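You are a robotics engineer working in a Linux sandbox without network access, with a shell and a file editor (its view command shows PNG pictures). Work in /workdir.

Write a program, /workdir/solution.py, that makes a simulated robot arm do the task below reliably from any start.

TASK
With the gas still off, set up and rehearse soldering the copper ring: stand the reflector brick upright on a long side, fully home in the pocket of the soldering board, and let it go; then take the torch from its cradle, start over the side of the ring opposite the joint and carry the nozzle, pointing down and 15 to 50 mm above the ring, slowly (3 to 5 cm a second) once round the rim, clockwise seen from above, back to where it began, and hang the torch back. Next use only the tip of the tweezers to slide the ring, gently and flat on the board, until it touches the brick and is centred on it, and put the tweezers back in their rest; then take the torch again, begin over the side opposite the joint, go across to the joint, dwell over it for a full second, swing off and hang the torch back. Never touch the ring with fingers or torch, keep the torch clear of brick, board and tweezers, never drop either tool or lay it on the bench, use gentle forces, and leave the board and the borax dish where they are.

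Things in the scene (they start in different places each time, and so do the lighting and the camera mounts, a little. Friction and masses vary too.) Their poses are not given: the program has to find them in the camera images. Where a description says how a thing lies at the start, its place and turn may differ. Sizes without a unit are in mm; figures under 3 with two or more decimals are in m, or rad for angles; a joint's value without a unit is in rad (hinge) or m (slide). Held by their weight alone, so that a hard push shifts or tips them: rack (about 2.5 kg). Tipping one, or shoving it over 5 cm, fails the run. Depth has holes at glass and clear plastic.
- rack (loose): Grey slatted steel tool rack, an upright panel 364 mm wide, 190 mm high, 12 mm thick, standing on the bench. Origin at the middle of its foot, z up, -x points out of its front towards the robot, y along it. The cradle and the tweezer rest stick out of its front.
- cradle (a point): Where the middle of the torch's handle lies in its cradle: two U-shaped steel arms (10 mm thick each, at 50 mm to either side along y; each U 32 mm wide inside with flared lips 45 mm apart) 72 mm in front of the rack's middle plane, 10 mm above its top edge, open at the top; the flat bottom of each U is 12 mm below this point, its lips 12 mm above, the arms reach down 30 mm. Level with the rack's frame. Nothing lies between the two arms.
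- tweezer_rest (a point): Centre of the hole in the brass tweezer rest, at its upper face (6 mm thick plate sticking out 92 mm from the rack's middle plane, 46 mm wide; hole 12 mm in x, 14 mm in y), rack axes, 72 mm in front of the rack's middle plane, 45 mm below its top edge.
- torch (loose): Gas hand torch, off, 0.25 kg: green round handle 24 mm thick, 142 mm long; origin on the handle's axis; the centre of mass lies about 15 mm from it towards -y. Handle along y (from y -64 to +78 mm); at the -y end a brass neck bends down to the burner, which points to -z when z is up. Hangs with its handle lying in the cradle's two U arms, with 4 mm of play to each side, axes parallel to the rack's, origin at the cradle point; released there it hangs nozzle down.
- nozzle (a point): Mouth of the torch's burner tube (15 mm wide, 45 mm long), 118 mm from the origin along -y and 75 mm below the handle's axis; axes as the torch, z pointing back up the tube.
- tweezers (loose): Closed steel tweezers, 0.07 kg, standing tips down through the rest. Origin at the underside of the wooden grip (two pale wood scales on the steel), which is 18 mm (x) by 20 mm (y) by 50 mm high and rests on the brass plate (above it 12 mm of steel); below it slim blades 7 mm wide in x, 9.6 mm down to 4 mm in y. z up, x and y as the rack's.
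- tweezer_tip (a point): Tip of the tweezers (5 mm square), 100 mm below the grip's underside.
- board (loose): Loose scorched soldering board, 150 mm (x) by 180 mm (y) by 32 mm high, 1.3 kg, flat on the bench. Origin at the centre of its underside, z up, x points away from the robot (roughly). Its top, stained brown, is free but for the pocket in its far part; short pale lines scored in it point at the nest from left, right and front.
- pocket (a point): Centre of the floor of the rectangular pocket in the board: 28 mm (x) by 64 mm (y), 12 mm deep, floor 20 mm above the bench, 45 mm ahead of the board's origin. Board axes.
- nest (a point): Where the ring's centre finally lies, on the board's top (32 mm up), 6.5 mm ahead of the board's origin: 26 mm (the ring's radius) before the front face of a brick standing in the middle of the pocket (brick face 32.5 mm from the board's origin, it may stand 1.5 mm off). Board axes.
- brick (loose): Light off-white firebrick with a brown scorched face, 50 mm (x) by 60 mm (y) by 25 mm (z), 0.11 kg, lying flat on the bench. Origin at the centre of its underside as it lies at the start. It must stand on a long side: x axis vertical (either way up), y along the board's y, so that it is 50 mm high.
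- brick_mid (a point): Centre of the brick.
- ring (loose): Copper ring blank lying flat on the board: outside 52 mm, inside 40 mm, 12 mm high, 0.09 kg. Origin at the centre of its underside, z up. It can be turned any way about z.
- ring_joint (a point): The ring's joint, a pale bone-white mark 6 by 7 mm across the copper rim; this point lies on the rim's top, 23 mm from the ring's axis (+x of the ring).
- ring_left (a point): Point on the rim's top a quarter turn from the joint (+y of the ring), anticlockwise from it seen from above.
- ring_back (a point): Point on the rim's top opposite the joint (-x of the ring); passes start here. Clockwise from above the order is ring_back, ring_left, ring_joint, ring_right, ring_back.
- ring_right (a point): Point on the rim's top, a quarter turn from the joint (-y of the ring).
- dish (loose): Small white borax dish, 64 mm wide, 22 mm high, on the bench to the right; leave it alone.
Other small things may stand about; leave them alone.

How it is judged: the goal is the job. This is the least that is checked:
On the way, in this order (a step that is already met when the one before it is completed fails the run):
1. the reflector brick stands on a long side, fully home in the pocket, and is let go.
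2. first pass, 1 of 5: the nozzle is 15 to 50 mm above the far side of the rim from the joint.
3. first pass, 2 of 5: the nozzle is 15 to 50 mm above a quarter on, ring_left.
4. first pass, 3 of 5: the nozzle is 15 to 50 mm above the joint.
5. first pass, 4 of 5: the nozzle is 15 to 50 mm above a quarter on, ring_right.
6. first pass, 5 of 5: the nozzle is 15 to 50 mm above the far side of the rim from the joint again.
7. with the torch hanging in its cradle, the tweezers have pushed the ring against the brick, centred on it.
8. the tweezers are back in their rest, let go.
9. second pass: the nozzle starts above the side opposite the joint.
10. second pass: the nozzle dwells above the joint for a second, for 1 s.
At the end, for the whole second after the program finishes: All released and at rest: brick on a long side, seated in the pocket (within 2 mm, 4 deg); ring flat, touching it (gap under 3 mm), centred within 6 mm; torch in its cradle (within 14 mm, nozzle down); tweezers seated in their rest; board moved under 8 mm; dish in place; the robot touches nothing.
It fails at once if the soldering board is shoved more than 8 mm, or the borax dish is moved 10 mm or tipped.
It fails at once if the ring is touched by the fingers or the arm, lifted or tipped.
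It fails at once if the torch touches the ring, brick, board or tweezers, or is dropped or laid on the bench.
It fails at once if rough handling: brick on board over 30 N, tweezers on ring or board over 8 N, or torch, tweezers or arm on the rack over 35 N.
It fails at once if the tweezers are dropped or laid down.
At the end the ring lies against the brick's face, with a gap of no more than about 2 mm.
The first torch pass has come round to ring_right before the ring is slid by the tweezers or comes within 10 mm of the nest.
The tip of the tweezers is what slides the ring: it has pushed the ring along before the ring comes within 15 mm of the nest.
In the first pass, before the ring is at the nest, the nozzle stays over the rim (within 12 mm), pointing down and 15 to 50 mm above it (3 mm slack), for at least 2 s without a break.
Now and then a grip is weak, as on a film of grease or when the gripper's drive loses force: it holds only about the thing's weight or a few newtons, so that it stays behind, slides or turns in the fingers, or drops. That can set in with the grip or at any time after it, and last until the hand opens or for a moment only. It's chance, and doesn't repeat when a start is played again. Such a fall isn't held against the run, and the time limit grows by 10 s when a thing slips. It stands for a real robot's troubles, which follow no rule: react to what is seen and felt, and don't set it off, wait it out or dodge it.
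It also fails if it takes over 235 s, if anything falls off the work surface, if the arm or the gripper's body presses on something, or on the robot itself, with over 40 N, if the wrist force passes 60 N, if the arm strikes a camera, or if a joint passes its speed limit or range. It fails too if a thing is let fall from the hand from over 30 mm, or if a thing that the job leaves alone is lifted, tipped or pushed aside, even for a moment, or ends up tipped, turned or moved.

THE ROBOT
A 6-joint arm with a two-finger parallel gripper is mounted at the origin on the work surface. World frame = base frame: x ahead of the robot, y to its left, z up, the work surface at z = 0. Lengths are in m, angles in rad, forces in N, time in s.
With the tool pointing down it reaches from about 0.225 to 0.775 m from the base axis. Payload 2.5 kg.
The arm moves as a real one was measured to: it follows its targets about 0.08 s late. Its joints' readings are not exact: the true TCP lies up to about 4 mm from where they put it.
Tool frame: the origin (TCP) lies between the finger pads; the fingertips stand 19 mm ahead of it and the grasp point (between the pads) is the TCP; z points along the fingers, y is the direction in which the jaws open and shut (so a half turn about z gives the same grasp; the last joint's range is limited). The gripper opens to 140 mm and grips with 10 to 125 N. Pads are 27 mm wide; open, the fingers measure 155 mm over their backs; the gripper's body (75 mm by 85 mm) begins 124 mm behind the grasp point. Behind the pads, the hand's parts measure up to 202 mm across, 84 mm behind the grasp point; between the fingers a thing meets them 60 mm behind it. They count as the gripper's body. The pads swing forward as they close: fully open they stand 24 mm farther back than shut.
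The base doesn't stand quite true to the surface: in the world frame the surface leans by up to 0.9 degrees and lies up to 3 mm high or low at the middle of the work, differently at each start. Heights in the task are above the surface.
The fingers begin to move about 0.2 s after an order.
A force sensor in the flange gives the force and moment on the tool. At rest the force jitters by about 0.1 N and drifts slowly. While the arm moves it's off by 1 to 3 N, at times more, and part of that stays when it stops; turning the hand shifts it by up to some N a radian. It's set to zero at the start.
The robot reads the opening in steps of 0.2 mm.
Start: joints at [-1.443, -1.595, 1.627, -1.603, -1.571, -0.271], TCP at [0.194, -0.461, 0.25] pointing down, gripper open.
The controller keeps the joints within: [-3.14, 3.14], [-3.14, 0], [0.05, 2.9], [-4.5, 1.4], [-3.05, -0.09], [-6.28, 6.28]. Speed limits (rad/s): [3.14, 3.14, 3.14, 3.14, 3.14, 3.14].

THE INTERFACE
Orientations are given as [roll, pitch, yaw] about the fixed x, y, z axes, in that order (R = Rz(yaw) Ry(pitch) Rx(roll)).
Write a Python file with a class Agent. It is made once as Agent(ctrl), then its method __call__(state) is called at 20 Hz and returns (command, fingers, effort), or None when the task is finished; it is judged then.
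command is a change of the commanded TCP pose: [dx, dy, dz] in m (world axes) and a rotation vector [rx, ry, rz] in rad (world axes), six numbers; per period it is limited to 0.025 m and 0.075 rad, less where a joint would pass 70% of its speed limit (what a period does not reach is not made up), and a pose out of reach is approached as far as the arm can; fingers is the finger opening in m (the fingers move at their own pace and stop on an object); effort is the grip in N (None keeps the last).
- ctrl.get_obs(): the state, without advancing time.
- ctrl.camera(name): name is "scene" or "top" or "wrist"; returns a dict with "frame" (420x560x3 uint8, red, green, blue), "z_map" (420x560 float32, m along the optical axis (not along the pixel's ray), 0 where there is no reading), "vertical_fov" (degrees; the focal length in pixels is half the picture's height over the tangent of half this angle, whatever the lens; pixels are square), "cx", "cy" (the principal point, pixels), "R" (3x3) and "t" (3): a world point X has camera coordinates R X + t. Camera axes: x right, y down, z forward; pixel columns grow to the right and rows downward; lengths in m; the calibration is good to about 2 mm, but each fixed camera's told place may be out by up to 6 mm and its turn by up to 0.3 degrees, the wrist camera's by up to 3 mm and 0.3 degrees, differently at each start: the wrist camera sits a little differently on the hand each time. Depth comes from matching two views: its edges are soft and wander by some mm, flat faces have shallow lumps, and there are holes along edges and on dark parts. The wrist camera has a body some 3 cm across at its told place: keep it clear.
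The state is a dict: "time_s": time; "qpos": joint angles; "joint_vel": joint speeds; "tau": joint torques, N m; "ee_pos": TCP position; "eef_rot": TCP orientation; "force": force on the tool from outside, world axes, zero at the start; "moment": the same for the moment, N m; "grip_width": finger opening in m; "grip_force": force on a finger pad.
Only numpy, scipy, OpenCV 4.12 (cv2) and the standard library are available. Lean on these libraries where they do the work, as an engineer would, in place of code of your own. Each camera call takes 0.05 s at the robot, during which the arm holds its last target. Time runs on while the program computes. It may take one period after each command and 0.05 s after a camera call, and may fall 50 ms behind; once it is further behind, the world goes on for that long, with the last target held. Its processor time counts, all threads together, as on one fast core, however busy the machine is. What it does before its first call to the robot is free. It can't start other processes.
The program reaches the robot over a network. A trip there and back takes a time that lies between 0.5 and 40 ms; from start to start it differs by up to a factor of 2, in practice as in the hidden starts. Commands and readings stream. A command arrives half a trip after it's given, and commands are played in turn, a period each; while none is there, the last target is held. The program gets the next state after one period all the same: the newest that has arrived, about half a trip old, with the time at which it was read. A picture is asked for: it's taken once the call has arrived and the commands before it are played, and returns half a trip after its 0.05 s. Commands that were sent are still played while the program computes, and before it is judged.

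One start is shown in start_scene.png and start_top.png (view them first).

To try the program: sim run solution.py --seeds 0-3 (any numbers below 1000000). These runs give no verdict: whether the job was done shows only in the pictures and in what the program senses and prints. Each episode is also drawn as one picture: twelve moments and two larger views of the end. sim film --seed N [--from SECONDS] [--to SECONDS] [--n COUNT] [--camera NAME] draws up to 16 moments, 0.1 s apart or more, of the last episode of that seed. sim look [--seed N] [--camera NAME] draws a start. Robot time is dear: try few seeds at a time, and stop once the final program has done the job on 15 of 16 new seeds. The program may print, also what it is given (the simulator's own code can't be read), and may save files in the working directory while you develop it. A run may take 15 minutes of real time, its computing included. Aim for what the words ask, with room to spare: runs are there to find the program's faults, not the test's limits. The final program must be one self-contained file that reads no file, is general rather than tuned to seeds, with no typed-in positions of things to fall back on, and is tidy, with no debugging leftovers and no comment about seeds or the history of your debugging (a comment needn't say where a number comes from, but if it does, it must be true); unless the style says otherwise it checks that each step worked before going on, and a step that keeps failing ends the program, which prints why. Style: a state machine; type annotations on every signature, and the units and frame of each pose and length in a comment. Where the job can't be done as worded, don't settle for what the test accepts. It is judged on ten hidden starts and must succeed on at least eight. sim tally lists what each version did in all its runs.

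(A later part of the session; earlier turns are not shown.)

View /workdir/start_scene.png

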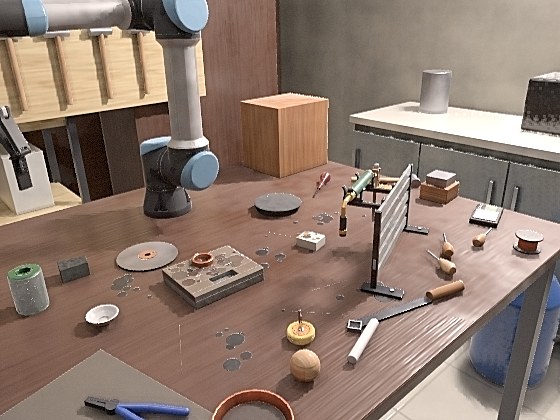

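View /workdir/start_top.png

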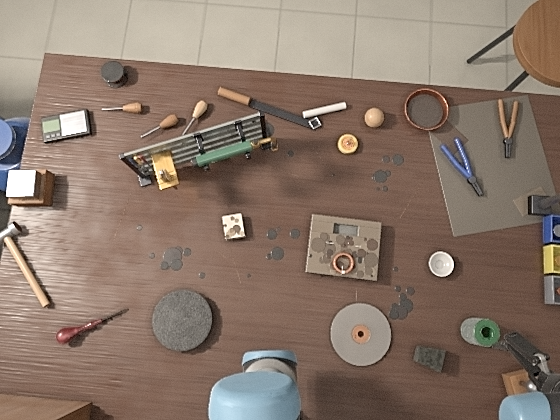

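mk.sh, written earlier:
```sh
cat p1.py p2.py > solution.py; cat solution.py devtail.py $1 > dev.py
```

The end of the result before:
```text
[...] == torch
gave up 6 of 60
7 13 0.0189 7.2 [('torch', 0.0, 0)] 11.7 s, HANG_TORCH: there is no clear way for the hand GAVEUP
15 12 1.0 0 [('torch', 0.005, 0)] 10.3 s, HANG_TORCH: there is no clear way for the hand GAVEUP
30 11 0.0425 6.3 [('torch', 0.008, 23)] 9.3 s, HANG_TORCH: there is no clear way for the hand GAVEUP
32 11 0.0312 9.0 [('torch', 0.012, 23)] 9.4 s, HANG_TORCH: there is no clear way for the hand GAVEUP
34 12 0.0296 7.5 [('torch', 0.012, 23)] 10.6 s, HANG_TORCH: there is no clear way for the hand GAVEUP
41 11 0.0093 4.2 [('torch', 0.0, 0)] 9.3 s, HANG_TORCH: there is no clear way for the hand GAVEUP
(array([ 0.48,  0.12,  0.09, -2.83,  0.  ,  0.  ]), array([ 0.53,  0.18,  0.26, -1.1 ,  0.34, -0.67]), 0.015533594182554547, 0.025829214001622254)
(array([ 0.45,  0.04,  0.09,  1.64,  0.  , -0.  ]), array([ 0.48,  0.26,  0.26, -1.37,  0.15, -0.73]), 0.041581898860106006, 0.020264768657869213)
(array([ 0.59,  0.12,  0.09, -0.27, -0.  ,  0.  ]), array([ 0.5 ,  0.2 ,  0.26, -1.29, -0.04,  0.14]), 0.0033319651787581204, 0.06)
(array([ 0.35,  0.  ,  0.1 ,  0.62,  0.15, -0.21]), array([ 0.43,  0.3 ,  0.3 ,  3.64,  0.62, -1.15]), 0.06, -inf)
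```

```bash
cd /workdir && sh mk.sh && wc -l p1.py p2.py && cat p1.py
```

```bash
cd /workdir && sed -n 1,420p p2.py
```

```bash
cd /workdir && sed -n 420,1000p p2.py
```

```text
  568 p1.py
  850 p2.py
 1418 total
"""Set up and rehearse soldering a copper ring: a state machine for a 6-joint arm.

Units: lengths in m, angles in rad, forces in N, times in s, unless a comment says px.
A Pose is a 4x4 matrix that takes points from a thing's own frame to the world frame (the
robot's base), unless a comment names another frame. "Hand frame" is the tool frame: origin at
the TCP, z along the fingers, y along the jaws' travel, the wrist camera on the +x side.
"""
from __future__ import annotations

import itertools
from collections import Counter, deque
from dataclasses import dataclass, field, replace
from enum import Enum, auto
from functools import cached_property
from typing import Any, Callable, Generator, Sequence, TypeVar

import cv2
import numpy as np
from numpy.linalg import inv, norm
from scipy.ndimage import map_coordinates, uniform_filter1d
from scipy.optimize import least_squares
from scipy.spatial import KDTree
from scipy.spatial.transform import Rotation

T = TypeVar("T")
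Array = np.ndarray
Pose = np.ndarray
Triple = Sequence[float]
Steps = Generator[Array, None, T]  # yields one 6-number command a period, then returns a T


class Trouble(Exception):
    """A step did not work."""


# ------------------------------------------------------------------------------------ geometry

def shift(x: float = 0.0, y: float = 0.0, z: float = 0.0) -> Pose:
    """A pure translation, m."""
    pose = np.eye(4)
    pose[:3, 3] = x, y, z
    return pose


def turn(x: float = 0.0, y: float = 0.0, z: float = 0.0) -> Pose:
    """A pure rotation, given as a rotation vector, rad."""
    pose = np.eye(4)
    pose[:3, :3] = cv2.Rodrigues(np.array([x, y, z], float))[0]
    return pose


def frame(origin: Triple, z_axis: Array, x_hint: Array) -> Pose:
    """The pose at `origin` (m) with this z axis and its x axis as near `x_hint` as can be."""
    z_axis = z_axis / norm(z_axis)
    y_axis = np.cross(z_axis, x_hint)
    y_axis /= norm(y_axis)
    pose = shift(*origin)
    pose[:3, :3] = np.c_[np.cross(y_axis, z_axis), y_axis, z_axis]
    return pose


def apply(pose: Pose, points: Array | Triple) -> Array:
    """Points (..., 3), m, carried from the pose's own frame to its parent frame."""
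    return np.asarray(points) @ pose[:3, :3].T + pose[:3, 3]


def apart(a: Pose, b: Pose) -> tuple[float, float]:
    """Distance (m) and angle (rad) between two poses in the same frame."""
    angle = Rotation.from_matrix(a[:3, :3].T @ b[:3, :3]).magnitude()
    return float(norm(a[:3, 3] - b[:3, 3])), float(angle)


def heading(angle: float) -> Array:
    """The unit vector in the xy plane at this angle (rad) from x."""
    return np.array([np.cos(angle), np.sin(angle), 0.0])


def bearing(vector: Array) -> float:
    """The angle (rad) from x of a vector's xy part."""
    return float(np.arctan2(vector[1], vector[0]))


def thin(points: Array, spacing: float) -> Array:
    """One of the points (m) from each grid cell of this size (m)."""
    cells = np.floor(points / spacing).astype(np.int64) @ np.array([1, 1 << 16, 1 << 32])
    return points[np.unique(cells, return_index=True)[1]]


@dataclass(frozen=True)
class Shape:
    """A union of boxes and round rods, in a thing's own frame, m."""

    boxes: Sequence[tuple[Triple, Triple]] = ()  # lowest and highest corner
    rods: Sequence[tuple[Triple, Triple, float]] = ()  # the two ends and the radius
    creases: Sequence[tuple[Triple, Triple]] = ()  # boxes whose edges show in a colour picture
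    circles: Sequence[tuple[Triple, float]] = ()  # such edges round the z axis: centre, radius

    def distance(self, points: Array) -> Array:
        """Signed distance (m) of each point from the surface; negative inside."""
        lows, highs = np.reshape(self.boxes, (-1, 2, 3, 1)).transpose(1, 2, 0, 3)
        columns = np.ascontiguousarray(points.T)[:, None]
        excesses = [np.maximum(lows - columns, columns - highs)]
        for start, end, radius in self.rods:
            axis = np.subtract(end, start)
            length = norm(axis)
            along = (points - start) @ axis / length
            across = norm(points - start - np.outer(along, axis / length), axis=1)
            excesses.append(np.array([[np.maximum(-along, along - length)], [across - radius]]))
        return np.vstack([norm(np.maximum(e, 0), axis=0) + np.minimum(e.max(axis=0), 0)
                          for e in excesses]).min(axis=0)

    def facing(self, eye: Array) -> Shape:
        """The shape with its boxes cut down to the faces that look towards this point (m)."""
        faces = []
        for box, axis in itertools.product(np.reshape(self.boxes, (-1, 2, 3)), range(3)):
            if not box[0, axis] <= eye[axis] <= box[1, axis]:
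                faces.append(box.copy())
                faces[-1][:, axis] = np.clip(eye[axis], *box[:, axis])
        return Shape(np.array(faces), self.rods)

    @cached_property
    def bounds(self) -> Array:
        """Lowest and highest corner of a box round the whole shape, m."""
        corners = [corner for box in self.boxes for corner in box]
        corners += [np.add(end, side * rod[2]) for rod in self.rods for end in rod[:2]
                    for side in (-1, 1)]
        return np.array([np.min(corners, axis=0), np.max(corners, axis=0)])

    def boxed(self, points: Array, reach: float) -> Array:
        """Mask of the points that lie within the shape's bounds, widened by `reach` (m)."""
        return np.all((points > self.bounds[0] - reach) & (points < self.bounds[1] + reach), axis=1)

    def near(self, points: Array, reach: float) -> Array:
        """Mask of the points that lie inside the shape or within `reach` (m) of it."""
        mask = self.boxed(points, reach)
        mask[mask] = self.distance(points[mask]) < reach
        return mask

    @cached_property
    def skin(self) -> Array:
        """Points just under the surface, a few mm apart, m."""
        cells = np.meshgrid(*[np.arange(low + 0.001, high, 0.002) for low, high in self.bounds.T])
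        points = np.stack(cells, axis=-1).reshape(-1, 3)
        return thin(points[np.abs(self.distance(points) + 0.0012) < 0.0012], 0.004)

    @cached_property
    def edges(self) -> tuple[Array, Array]:
        """Points along the creases and circles (m), and the edge's direction at each."""
        points, directions = [], []
        for (low, high), axis in itertools.product(self.creases, range(3)):
            choices = [sorted({a, b}) for a, b in zip(low, high)]
            choices[axis] = np.arange(low[axis] + 0.003, high[axis] - 0.002, 0.003)
            for point in itertools.product(*choices):
                points.append(point)
                directions.append(np.eye(3)[axis])
        for (centre, radius), angle in itertools.product(self.circles, np.arange(0, 6.2, 0.2)):
            points.append(centre + radius * heading(angle))
            directions.append(heading(angle + np.pi / 2))
        return np.reshape(points, (-1, 3)), np.reshape(directions, (-1, 3))


# ------------------------------------------------------------------- the things' shapes, in m

# Board frame: centre of the underside, x away from the robot, z up.
BOARD_TOP = 0.032
BOARD_SIZE = (0.15, 0.18, BOARD_TOP)
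POCKET_DEPTH = 0.012
BOARD = Shape(boxes=[((-0.075, -0.09, 0), (0.075, 0.09, BOARD_TOP))],
              creases=[((-0.075, -0.09, BOARD_TOP), (0.075, 0.09, BOARD_TOP)),
                       ((0.031, -0.032, BOARD_TOP), (0.059, 0.032, BOARD_TOP))])

# Brick frame: origin at its centre, axes along the 50, 60 and 25 mm sides.
BRICK_HALF = np.array([0.025, 0.030, 0.0125])
BRICK = Shape(boxes=[(-BRICK_HALF, BRICK_HALF)], creases=[(-BRICK_HALF, BRICK_HALF)])
BRICK_FLIPS = [np.eye(4), turn(x=np.pi), turn(y=np.pi), turn(z=np.pi)]  # these look alike
# The seated brick in the board frame: x up, +z facing the ring.
SEAT = shift(0.045, 0, BOARD_TOP - POCKET_DEPTH + BRICK_HALF[0]) @ turn(y=-np.pi / 2)

RING_RADIUS = 0.026  # outside
RIM_RADIUS = 0.023  # middle of the wall
RIM_TOP = BOARD_TOP + 0.012  # board frame
RING = Shape(rods=[((0, 0, -0.012), (0, 0, 0), RING_RADIUS)])  # origin level with the rim

# Rack frame: middle of the foot, -x out of the front, z up.
CRADLE = shift(-0.072, -0.060, 0.200)  # the hanging torch in the rack frame
REST = shift(-0.072, 0.090, 0.145)  # the resting tweezers in the rack frame
RACK = Shape(
    boxes=[((-0.0025, -0.17, 0.02), (0.0025, 0.17, 0.19)),  # panel
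           ((-0.092, 0.067, 0.139), (0, 0.113, 0.145)),  # plate of the rest
           *[((-0.006, y - 0.006, 0), (0.006, y + 0.006, 0.19)) for y in (-0.17, 0.17)],  # posts
           *[((-0.092, y - 0.005, 0.17), (0, y + 0.005, 0.18)) for y in (-0.11, -0.01)],  # arms
           *[((x - 0.004, y - 0.005, 0.18), (x + 0.004, y + 0.005, 0.212))  # lips
             for x in (-0.093, -0.051) for y in (-0.11, -0.01)]],
    creases=[((-0.092, 0.067, 0.145), (0, 0.113, 0.145))])
RACK_FITTINGS = Shape(boxes=[((-0.018, -0.185, 0), (0.01, 0.185, 0.2))])  # all close to the panel

# Torch frame: origin on the handle's axis, y along it, the burner pointing to -z.
NOZZLE = shift(0, -0.118, -0.075)
TORCH_BALANCE = -0.015  # y of the centre of mass
TORCH = Shape(rods=[((0, -0.064, 0), (0, 0.078, 0), 0.012),  # handle
                    ((0, -0.082, 0), (0, -0.064, 0), 0.009),  # valve
                    ((0, -0.074, 0), (0, -0.074, 0.018), 0.006),  # knob
                    ((0, -0.110, 0), (0, -0.082, 0), 0.0048),  # neck
                    ((0, -0.108, 0.001), (0, -0.119, -0.010), 0.0048),  # bend
                    ((0, -0.118, -0.008), (0, -0.118, -0.030), 0.0048),
                    ((0, -0.118, -0.030), (0, -0.118, -0.075), 0.0075)],  # burner
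              circles=[((0, -0.074, 0.018), 0.006), ((0, -0.118, -0.030), 0.0075)])

# Tweezers frame: origin at the underside of the grip, z up.
TIP = shift(0, 0, -0.100)
TIP_HALF = 0.0025
TWEEZERS = Shape(boxes=[((-0.009, -0.010, 0), (0.009, 0.010, 0.050)),  # grip
                        ((-0.005, -0.004, 0.050), (0.005, 0.004, 0.062)),  # steel above it
                        ((-0.0035, -0.0043, -0.035), (0.0035, 0.0043, 0)),  # blades
                        ((-0.0035, -0.0033, -0.070), (0.0035, 0.0033, -0.035)),
                        ((-0.003, -0.0025, -0.100), (0.003, 0.0025, -0.070))],
                 creases=[((-0.009, -0.010, 0), (0.009, 0.010, 0.050))])

for _shape in (BOARD, BRICK, RING, RACK, TORCH, TWEEZERS):
    _shape.skin  # sampled once here, before the clock runs


# ------------------------------------------------------------------------------------ the robot

PERIOD = 0.05
FULL_OPENING = 0.14
PAD_HALF = 0.0136  # hand frame x of a pad's side
PAD_GIVE = 0.0015  # by which the opening reads short of a gripped thing's width
DOWN = turn(x=np.pi)  # the hand pointing down, its camera towards +x


def fingertip(opening: float) -> float:
    """Hand frame z (m) of the fingertips: they swing back on 0.1 m links as the jaws open."""
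    return 0.019 - 0.1 * (1 - float(np.sqrt(1 - (opening / 0.2 - 0.05) ** 2)))


def hand_shape(opening: float) -> Shape:
    """Fingers, links, body and camera in the hand frame, m."""
    tip, inner = fingertip(opening), opening / 2
    span = max(inner + 0.031, 0.063)
    return Shape(boxes=[
        ((-PAD_HALF, inner, tip - 0.07), (PAD_HALF, inner + 0.008, tip)),
        ((-PAD_HALF, -inner - 0.008, tip - 0.07), (PAD_HALF, -inner, tip)),
        ((-PAD_HALF, inner, tip - 0.07), (PAD_HALF, inner + 0.014, tip - 0.03)),
        ((-PAD_HALF, -inner - 0.014, tip - 0.07), (PAD_HALF, -inner, tip - 0.03)),
        ((-0.019, -span, -0.17), (0.019, span, tip - 0.068)),
        ((-0.038, -0.043, -0.225), (0.038, 0.043, -0.124)),
        ((0.03, -0.02, -0.23), (0.097, 0.045, -0.19))])


def lowest_fingertip(hand: Pose, opening: float) -> float:
    """The least z (m) of the fingertips' corners, in the frame in which `hand` is given."""
    corners = itertools.product((-PAD_HALF, PAD_HALF), (-opening / 2 - 0.008, opening / 2 + 0.008),
                                (fingertip(opening),))
    return float(apply(hand, list(corners))[:, 2].min())


def wrist_shape(hand: Pose) -> Shape | None:
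    """The arm's wrist in the world frame (m) for this hand pose; None if that is out of reach."""
    side_offset, wrist_link, shoulder_height = 0.1333, 0.0997, 0.1625
    centre = apply(hand, (0, 0, -0.3246))
    if norm(centre[:2]) < 0.22:
        return None
    side = heading(bearing(centre) - np.arcsin(side_offset / norm(centre[:2])) + np.pi / 2)
    link = np.cross(hand[:3, 2], side)
    if norm(link) < 0.35:
        return None
    bend = centre - wrist_link * link / norm(link)
    forearm_end = bend - side_offset * side
    if norm(forearm_end[:2]) < 0.1 or not 0.16 < norm(forearm_end - (0, 0, shoulder_height)) < 0.8:
        return None
    return Shape(rods=[(apply(hand, (0, 0, -0.225)), apply(hand, (0, 0, -0.38)), 0.05),
                       (centre, bend, 0.055), (bend + 0.055 * side, forearm_end, 0.06)])


def to_coords(hand: Pose, last_yaw: float) -> Array:
    """A hand pose as x, y, z (m), yaw and a horizontal lean vector (rad), all in world axes.

    The yaw goes the near way round from `last_yaw`, unless that would wind up the last joint.
    """
    axis = np.cross((0, 0, -1), hand[:3, 2])
    lean = axis * np.arctan2(norm(axis), -hand[2, 2]) / max(norm(axis), 1e-9)
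    yaw = bearing((turn(*-lean) @ hand)[:3, 0])
    step = (yaw - last_yaw + np.pi) % (2 * np.pi) - np.pi
    if abs(step) < 0.3 or abs(last_yaw + step) < 3.7:
        yaw = last_yaw + step
    return np.r_[hand[:3, 3], yaw, lean[:2]]


def from_coords(coords: Array) -> Pose:
    """The inverse of to_coords."""
    return shift(*coords[:3]) @ turn(*coords[4:]) @ turn(z=coords[3]) @ DOWN


# -------------------------------------------------------------------------------------- vision

class View:
    """One colour and depth picture with its camera's pose (world frame, m)."""

    def __init__(self, shot: dict[str, Any], camera: Pose) -> None:
        self.camera = camera
        self.colour = shot["frame"].astype(np.float32)
        self.depth = shot["z_map"]
        rows, columns = self.depth.shape
        self.focal = rows / 2 / np.tan(np.radians(shot["vertical_fov"]) / 2)  # px
        self.centre = np.array([shot["cx"], shot["cy"]])  # px
        v, u = np.mgrid[:rows, :columns]
        rays = np.dstack([(u - shot["cx"]) / self.focal, (v - shot["cy"]) / self.focal,
                          np.ones_like(self.depth)])
        self.points = apply(camera, rays * self.depth[..., None])  # per pixel, world frame
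        window = np.ones((3, 3), np.uint8)
        self.nearest = cv2.erode(np.where(self.depth > 0, self.depth, np.float32(9)), window)
        spread = cv2.dilate(self.depth, window) - self.nearest
        self.solid = (self.depth > 0) & (spread < 0.045 * self.depth)  # not on a depth jump
        self.cloud = self.points[self.solid]

    def keep(self, wanted: Array) -> None:
        """Cut the cloud down to the points in this mask."""
        self.solid[self.solid] = wanted
        self.cloud = self.cloud[wanted]

    def leave_out(self, shape: Shape, pose: Pose, reach: float) -> None:
        """Drop from the cloud what lies within `reach` (m) of the shape at this world pose."""
        self.keep(~shape.near(apply(inv(pose), self.cloud), reach))

    def project(self, points: Array) -> tuple[Array, Array]:
        """Pixel (column, row) and depth (m) of world points."""
        local = apply(inv(self.camera), points)
        return local[:, :2] / local[:, 2:] * self.focal + self.centre, local[:, 2]

    def beyond(self, points: Array) -> Array:
        """How far (m) behind each world point the seen surface lies; nan outside the picture."""
        pixels, depth = self.project(points)
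        return map_coordinates(self.nearest, pixels.T[::-1], order=0, cval=np.nan) - depth

    def colours(self, pixels: Array) -> Array:
        """Red, green and blue at an (n, m, 2) array of pixel positions."""
        return cv2.remap(self.colour, pixels.astype(np.float32), None, cv2.INTER_LINEAR,
                         borderMode=cv2.BORDER_REPLICATE)

    def match_edges(self, shape: Shape, pose: Pose, reach: float) -> tuple[Array, Array, Array]:
        """Pair the shape's unhidden edge points with colour edges up to `reach` (px) away.

        Returns those points (shape's frame, m), the edges' normals and the pixels found.
        """
        points, directions = shape.edges
        shown = self.beyond(apply(pose, points)) > -0.006
        points, directions = points[shown], directions[shown]
        if not len(points):
            return points, np.zeros((0, 2)), np.zeros((0, 2))
        pixels = self.project(apply(pose, points))[0]
        along = self.project(apply(pose, points + 0.001 * directions))[0] - pixels
        along /= norm(along, axis=1, keepdims=True)
        normals = along[:, ::-1] * (-1, 1)
        offsets = np.arange(-reach, reach + 0.1, 0.25)
        line = pixels[:, None] + offsets[:, None] * normals[:, None]
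        contrast = norm(sum(self.colours(line + (k * along + 0.8 * normals)[:, None])
                            - self.colours(line + (k * along - 0.8 * normals)[:, None])
                            for k in (-1, 0, 1)), axis=2) / 3
        best = np.argmax(contrast * np.exp(-0.5 * (offsets / reach) ** 2), axis=1)
        rows = np.flatnonzero(contrast[np.arange(len(best)), best] > 15)
        return points[rows], normals[rows], line[rows, best[rows]]

    def fit(self, shape: Shape, guess: Pose, free: Sequence[int] = range(6),
            axes: Pose | None = None, gates: Sequence[float] = (0.008, 0.004, 0.003)) -> Pose:
        """The world pose near `guess` at which the shape best fits the depth and the edges.

        `free` picks from three shifts and three turns along `axes` (default: the shape's own).
        Each round uses the points within its gate (m) of the shape.
        """
        free = list(free)
        basis = np.eye(4)
        if axes is not None:
            basis[:3, :3] = guess[:3, :3].T @ axes[:3, :3]
        cloud = self.cloud[shape.near(apply(inv(guess), self.cloud), 2 * gates[0])]
        cloud = cloud[::len(cloud) // 2500 + 1]
        front = shape.facing(apply(inv(guess), self.camera[:3, 3]))

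        def moved(change: Array) -> Pose:
            full = np.zeros(6)
            full[free] = change
            return guess @ basis @ shift(*full[:3] * 0.001) @ turn(*full[3:] * 0.02) @ basis.T

        def misfit(change: Array) -> Array:
            pose = moved(change)
            off_surface = front.distance(apply(inv(pose), points)) / (gate / 4)
            off_edge = np.sum((self.project(apply(pose, on_edge))[0] - pixels) * normals, axis=1)
            return np.r_[off_surface, off_edge / (gate * 200), 0.05 * change]

        change = np.zeros(len(free))
        for gate in gates:
            points = cloud[np.abs(front.distance(apply(inv(moved(change)), cloud))) < gate]
            points = points[::len(points) // 500 + 1]
            on_edge, normals, pixels = self.match_edges(shape, moved(change), gate * 750)
            change = least_squares(misfit, change, loss="cauchy", max_nfev=10, xtol=1e-3,
                                   ftol=1e-4).x
        return moved(change)

    def agreement(self, shape: Shape, pose: Pose) -> float:
        """0 to 1: how much of the shape's unhidden surface is seen where this pose puts it."""
        beyond = self.beyond(apply(pose, shape.skin))
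        seen, missing = np.sum(np.abs(beyond) < 0.006), np.sum(beyond > 0.008)
        return float(seen / (seen + missing + 5))

    def best_fit(self, shape: Shape, guesses: Sequence[Pose], free: Sequence[int] = range(6),
                 axes: Pose | None = None) -> Pose:
        """Fit from the likeliest of many rough world poses; keep what explains most points."""
        origins = KDTree([guess[:3, 3] for guess in guesses])
        reach = np.abs(shape.bounds).max() + 0.04
        cloud = self.cloud[origins.query(self.cloud, distance_upper_bound=reach)[0] < reach]
        cloud = cloud[::len(cloud) // 3000 + 1]

        def merit(pose: Pose, slack: float) -> float:
            local = apply(inv(pose), cloud)
            explained = np.sum(shape.distance(local[shape.near(local, slack)]) > -slack)
            return explained * (self.agreement(shape, pose) + 0.2) ** 2

        likely = sorted(guesses, key=lambda guess: -merit(guess, 0.006))[:6]
        rough = [self.fit(shape, guess, free, axes, (0.016, 0.008, 0.004)) for guess in likely]
        return self.fit(shape, max(rough, key=lambda pose: merit(pose, 0.002)), free, axes)

    def blobs(self, mask: Array) -> list[Array]:
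        """Pixel masks of the connected parts of a pixel mask, largest first."""
        clean = cv2.medianBlur((mask & (self.depth > 0)).astype(np.uint8), 3)
        _, labels, stats, _ = cv2.connectedComponentsWithStats(clean)
        areas = stats[:, cv2.CC_STAT_AREA]
        return [(labels == i) & mask & (self.depth > 0)
                for i in np.argsort(-areas) if i and areas[i] > 30]


ON_BENCH = (0, 1, 2, 5)  # the freedoms of a thing that stands level


def footprint(points: Array) -> tuple[Pose, Array]:
    """The smallest rectangle round the points' xy, m, in their frame.

    Returns its pose (x along the short side, away from the robot) and its two side lengths.
    """
    centre, sides, degrees = cv2.minAreaRect(points[:, :2].astype(np.float32))
    yaw = np.radians(degrees) + (np.pi / 2 if sides[0] > sides[1] else 0)
    if heading(yaw)[:2] @ centre < 0:
        yaw += np.pi
    return shift(*centre) @ turn(z=yaw), np.sort(sides)


def in_reach(points: Array) -> Array:
    """Mask of the world points (m) that lie in the arm's working ring."""
    radius = norm(points[..., :2], axis=-1)
    return (radius > 0.22) & (radius < 0.82)


def find_bench(view: View) -> Pose:
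    """A frame on the work surface under the world's origin, z along the surface's normal."""
    points = view.cloud[in_reach(view.cloud) & (np.abs(view.cloud[:, 2]) < 0.025)][::20]
    a, b, c = least_squares(lambda k: points[:, :2] @ k[:2] + k[2] - points[:, 2], np.zeros(3),
                            loss="cauchy", f_scale=0.002).x
    return frame((0, 0, c), np.array([-a, -b, 1]), heading(0))


def find_slab(view: View, bench: Pose, size: Triple, floor: float, brightness: float,
              name: str) -> Pose:
    """World pose of the underside of the flat block nearest to `size` (m) in a view from above.

    Only what rises over `floor` (m) and is brighter than `brightness` times the average counts.
    """
    points = apply(inv(bench), view.points)
    heights = points[..., 2]
    found = []
    for blob in view.blobs((heights > floor) & (heights < 0.06) & in_reach(view.points)):
        pose, sides = footprint(points[blob])
        middle = norm(points[blob][:, :2] - pose[:2, 3], axis=1) < size[0] / 4
        error = norm(sides / size[:2] - 1) + abs(np.median(heights[blob]) / size[2] - 1)
        if middle.sum() > 10 and np.median(view.colour[blob]) > brightness * np.median(view.colour):
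            found.append((error, pose))
    if not found or min(error for error, _ in found) > 0.6:
        raise Trouble(f"the {name} is not to be seen")
    return bench @ min(found, key=lambda entry: entry[0])[1]


def find_rack(view: View, bench: Pose) -> Pose:
    """Rough world pose of the rack in a view from above."""
    points = apply(inv(bench), view.points)
    for blob in view.blobs((points[..., 2] > 0.13) & (points[..., 2] < 0.23)):
        pose, (deep, wide) = footprint(points[blob])
        if 0.32 < wide < 0.42 and deep < 0.17:
            guess = bench @ pose @ shift(deep / 2 - 0.012)
            return view.fit(RACK, guess, (0, 1, 5), gates=(0.02, 0.012, 0.008))
    raise Trouble("the rack is not to be seen")


def find_clutter(view: View, bench: Pose) -> Array:
    """World points (m) on the low things left in a view from above.

    Depth smears along the outlines of the rack and the robot, so those are cut out widely.
    """
    tall = (view.depth > 0) & (apply(inv(bench), view.points)[..., 2] > 0.13)
    low = view.solid & (cv2.dilate(tall.astype(np.uint8), np.ones((11, 11), np.uint8)) == 0)
    return thin(view.points[low & (cv2.medianBlur(low.astype(np.uint8), 3) > 0)], 0.008)


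def find_fallen(view: View, shape: Shape, lies: Sequence[Pose], home: Pose) -> Pose | None:
    """World pose of a shape among the view's points, lying in one of these ways or at `home`."""
    for blob in view.blobs(view.solid)[:4]:
        points = view.points[blob]
        guesses = [home]
        for lie, yaw in itertools.product(lies, np.radians(np.arange(0, 360, 15))):
            skin = apply(turn(z=yaw) @ lie, shape.skin)
            x, y, _ = points.mean(axis=0) - skin.mean(axis=0)
            z = np.percentile(points[:, 2], 90) - np.percentile(skin[:, 2], 95)
            guesses.append(shift(x, y, z) @ turn(z=yaw) @ lie)
        pose = view.best_fit(shape, guesses)
        explained = shape.near(apply(inv(pose), points), 0.004).mean()
        if explained > 0.5 and view.agreement(shape, pose) > 0.55:
            return pose
    return None


def find_ring(view: View, board: Pose) -> Array:
    """The ring's centre in the board frame (m), at the height of its rim."""
    points = apply(inv(board), view.cloud)
    rim = points[(np.abs(points[:, 2] - RIM_TOP) < 0.003) & (np.abs(points[:, 1]) < 0.09)
                 & (points[:, 0] > -0.085) & (points[:, 0] < 0.035), :2]
    if len(rim) > 100:
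        result = least_squares(lambda c: norm(rim - c, axis=1) - RIM_RADIUS,
                               np.median(rim, axis=0), loss="cauchy", f_scale=0.003)
        if np.mean(np.abs(result.fun) < 0.004) > 0.7:
            return np.r_[result.x, RIM_TOP]
    raise Trouble("the ring is not to be seen on the board")


def find_joint(view: View, board: Pose, ring: Array) -> float:
    """Bearing (rad, board frame) of the pale joint mark from the ring's centre."""
    angles = np.radians(np.arange(0, 360, 2))
    spokes = np.array([heading(angle) for angle in angles])
    circles = [apply(board, ring + (RIM_RADIUS + step) * spokes) for step in (-0.001, 0, 0.001)]
    colour = view.colours(np.array([view.project(circle)[0] for circle in circles])).mean(axis=0)
    paleness = colour[:, 2] / (colour[:, 0] + 10)
    shown = np.abs(view.beyond(circles[1])) < 0.008
    paleness[~shown] = np.median(paleness)
    paleness = uniform_filter1d(paleness, 5, mode="wrap")
    contrast = paleness - np.maximum(np.roll(paleness, 9), np.roll(paleness, -9))
    if contrast.max() < 0.08:
        raise Trouble("the ring's joint is not to be seen")
    return float(angles[np.argmax(contrast)])


def camera_error(view: View, hand: Pose) -> Array:
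    """How far (m, hand frame) the wrist camera's told place is out, from the wide open fingers."""
    x, y, z = apply(inv(hand), view.cloud).T
    beside_pad = (z > -0.06) & (z < -0.018)
    faces = [np.median(y[beside_pad & (np.abs(x) < 0.007) & (np.abs(y - side) < 0.006)])
             for side in (-FULL_OPENING / 2, FULL_OPENING / 2)]
    dy = np.mean(faces)
    pad_side = beside_pad & (x > 0.008) & (np.abs(np.abs(y - dy) - 0.0738) < 0.0015)
    dx = np.median(x[pad_side]) - PAD_HALF
    slant = 0.762 * (y - dy) - 0.648 * z - 0.1144  # height over the back of the +y inner link
    on_link = (z > -0.118) & (z < -0.085) & (np.abs(x) < 0.007) & (np.abs(slant) < 0.005)
    error = np.array([dx, dy, -np.median(slant[on_link]) / 0.648])
    if not norm(error) < 0.008:
        raise Trouble("the fingers are not where the wrist camera should see them")
    return error


def camera_pose(shot: dict[str, Any]) -> Pose:
    """The told world pose (m) of the camera that took this picture."""
    to_camera = shift(*shot["t"])
    to_camera[:3, :3] = shot["R"]
    return inv(to_camera)
```

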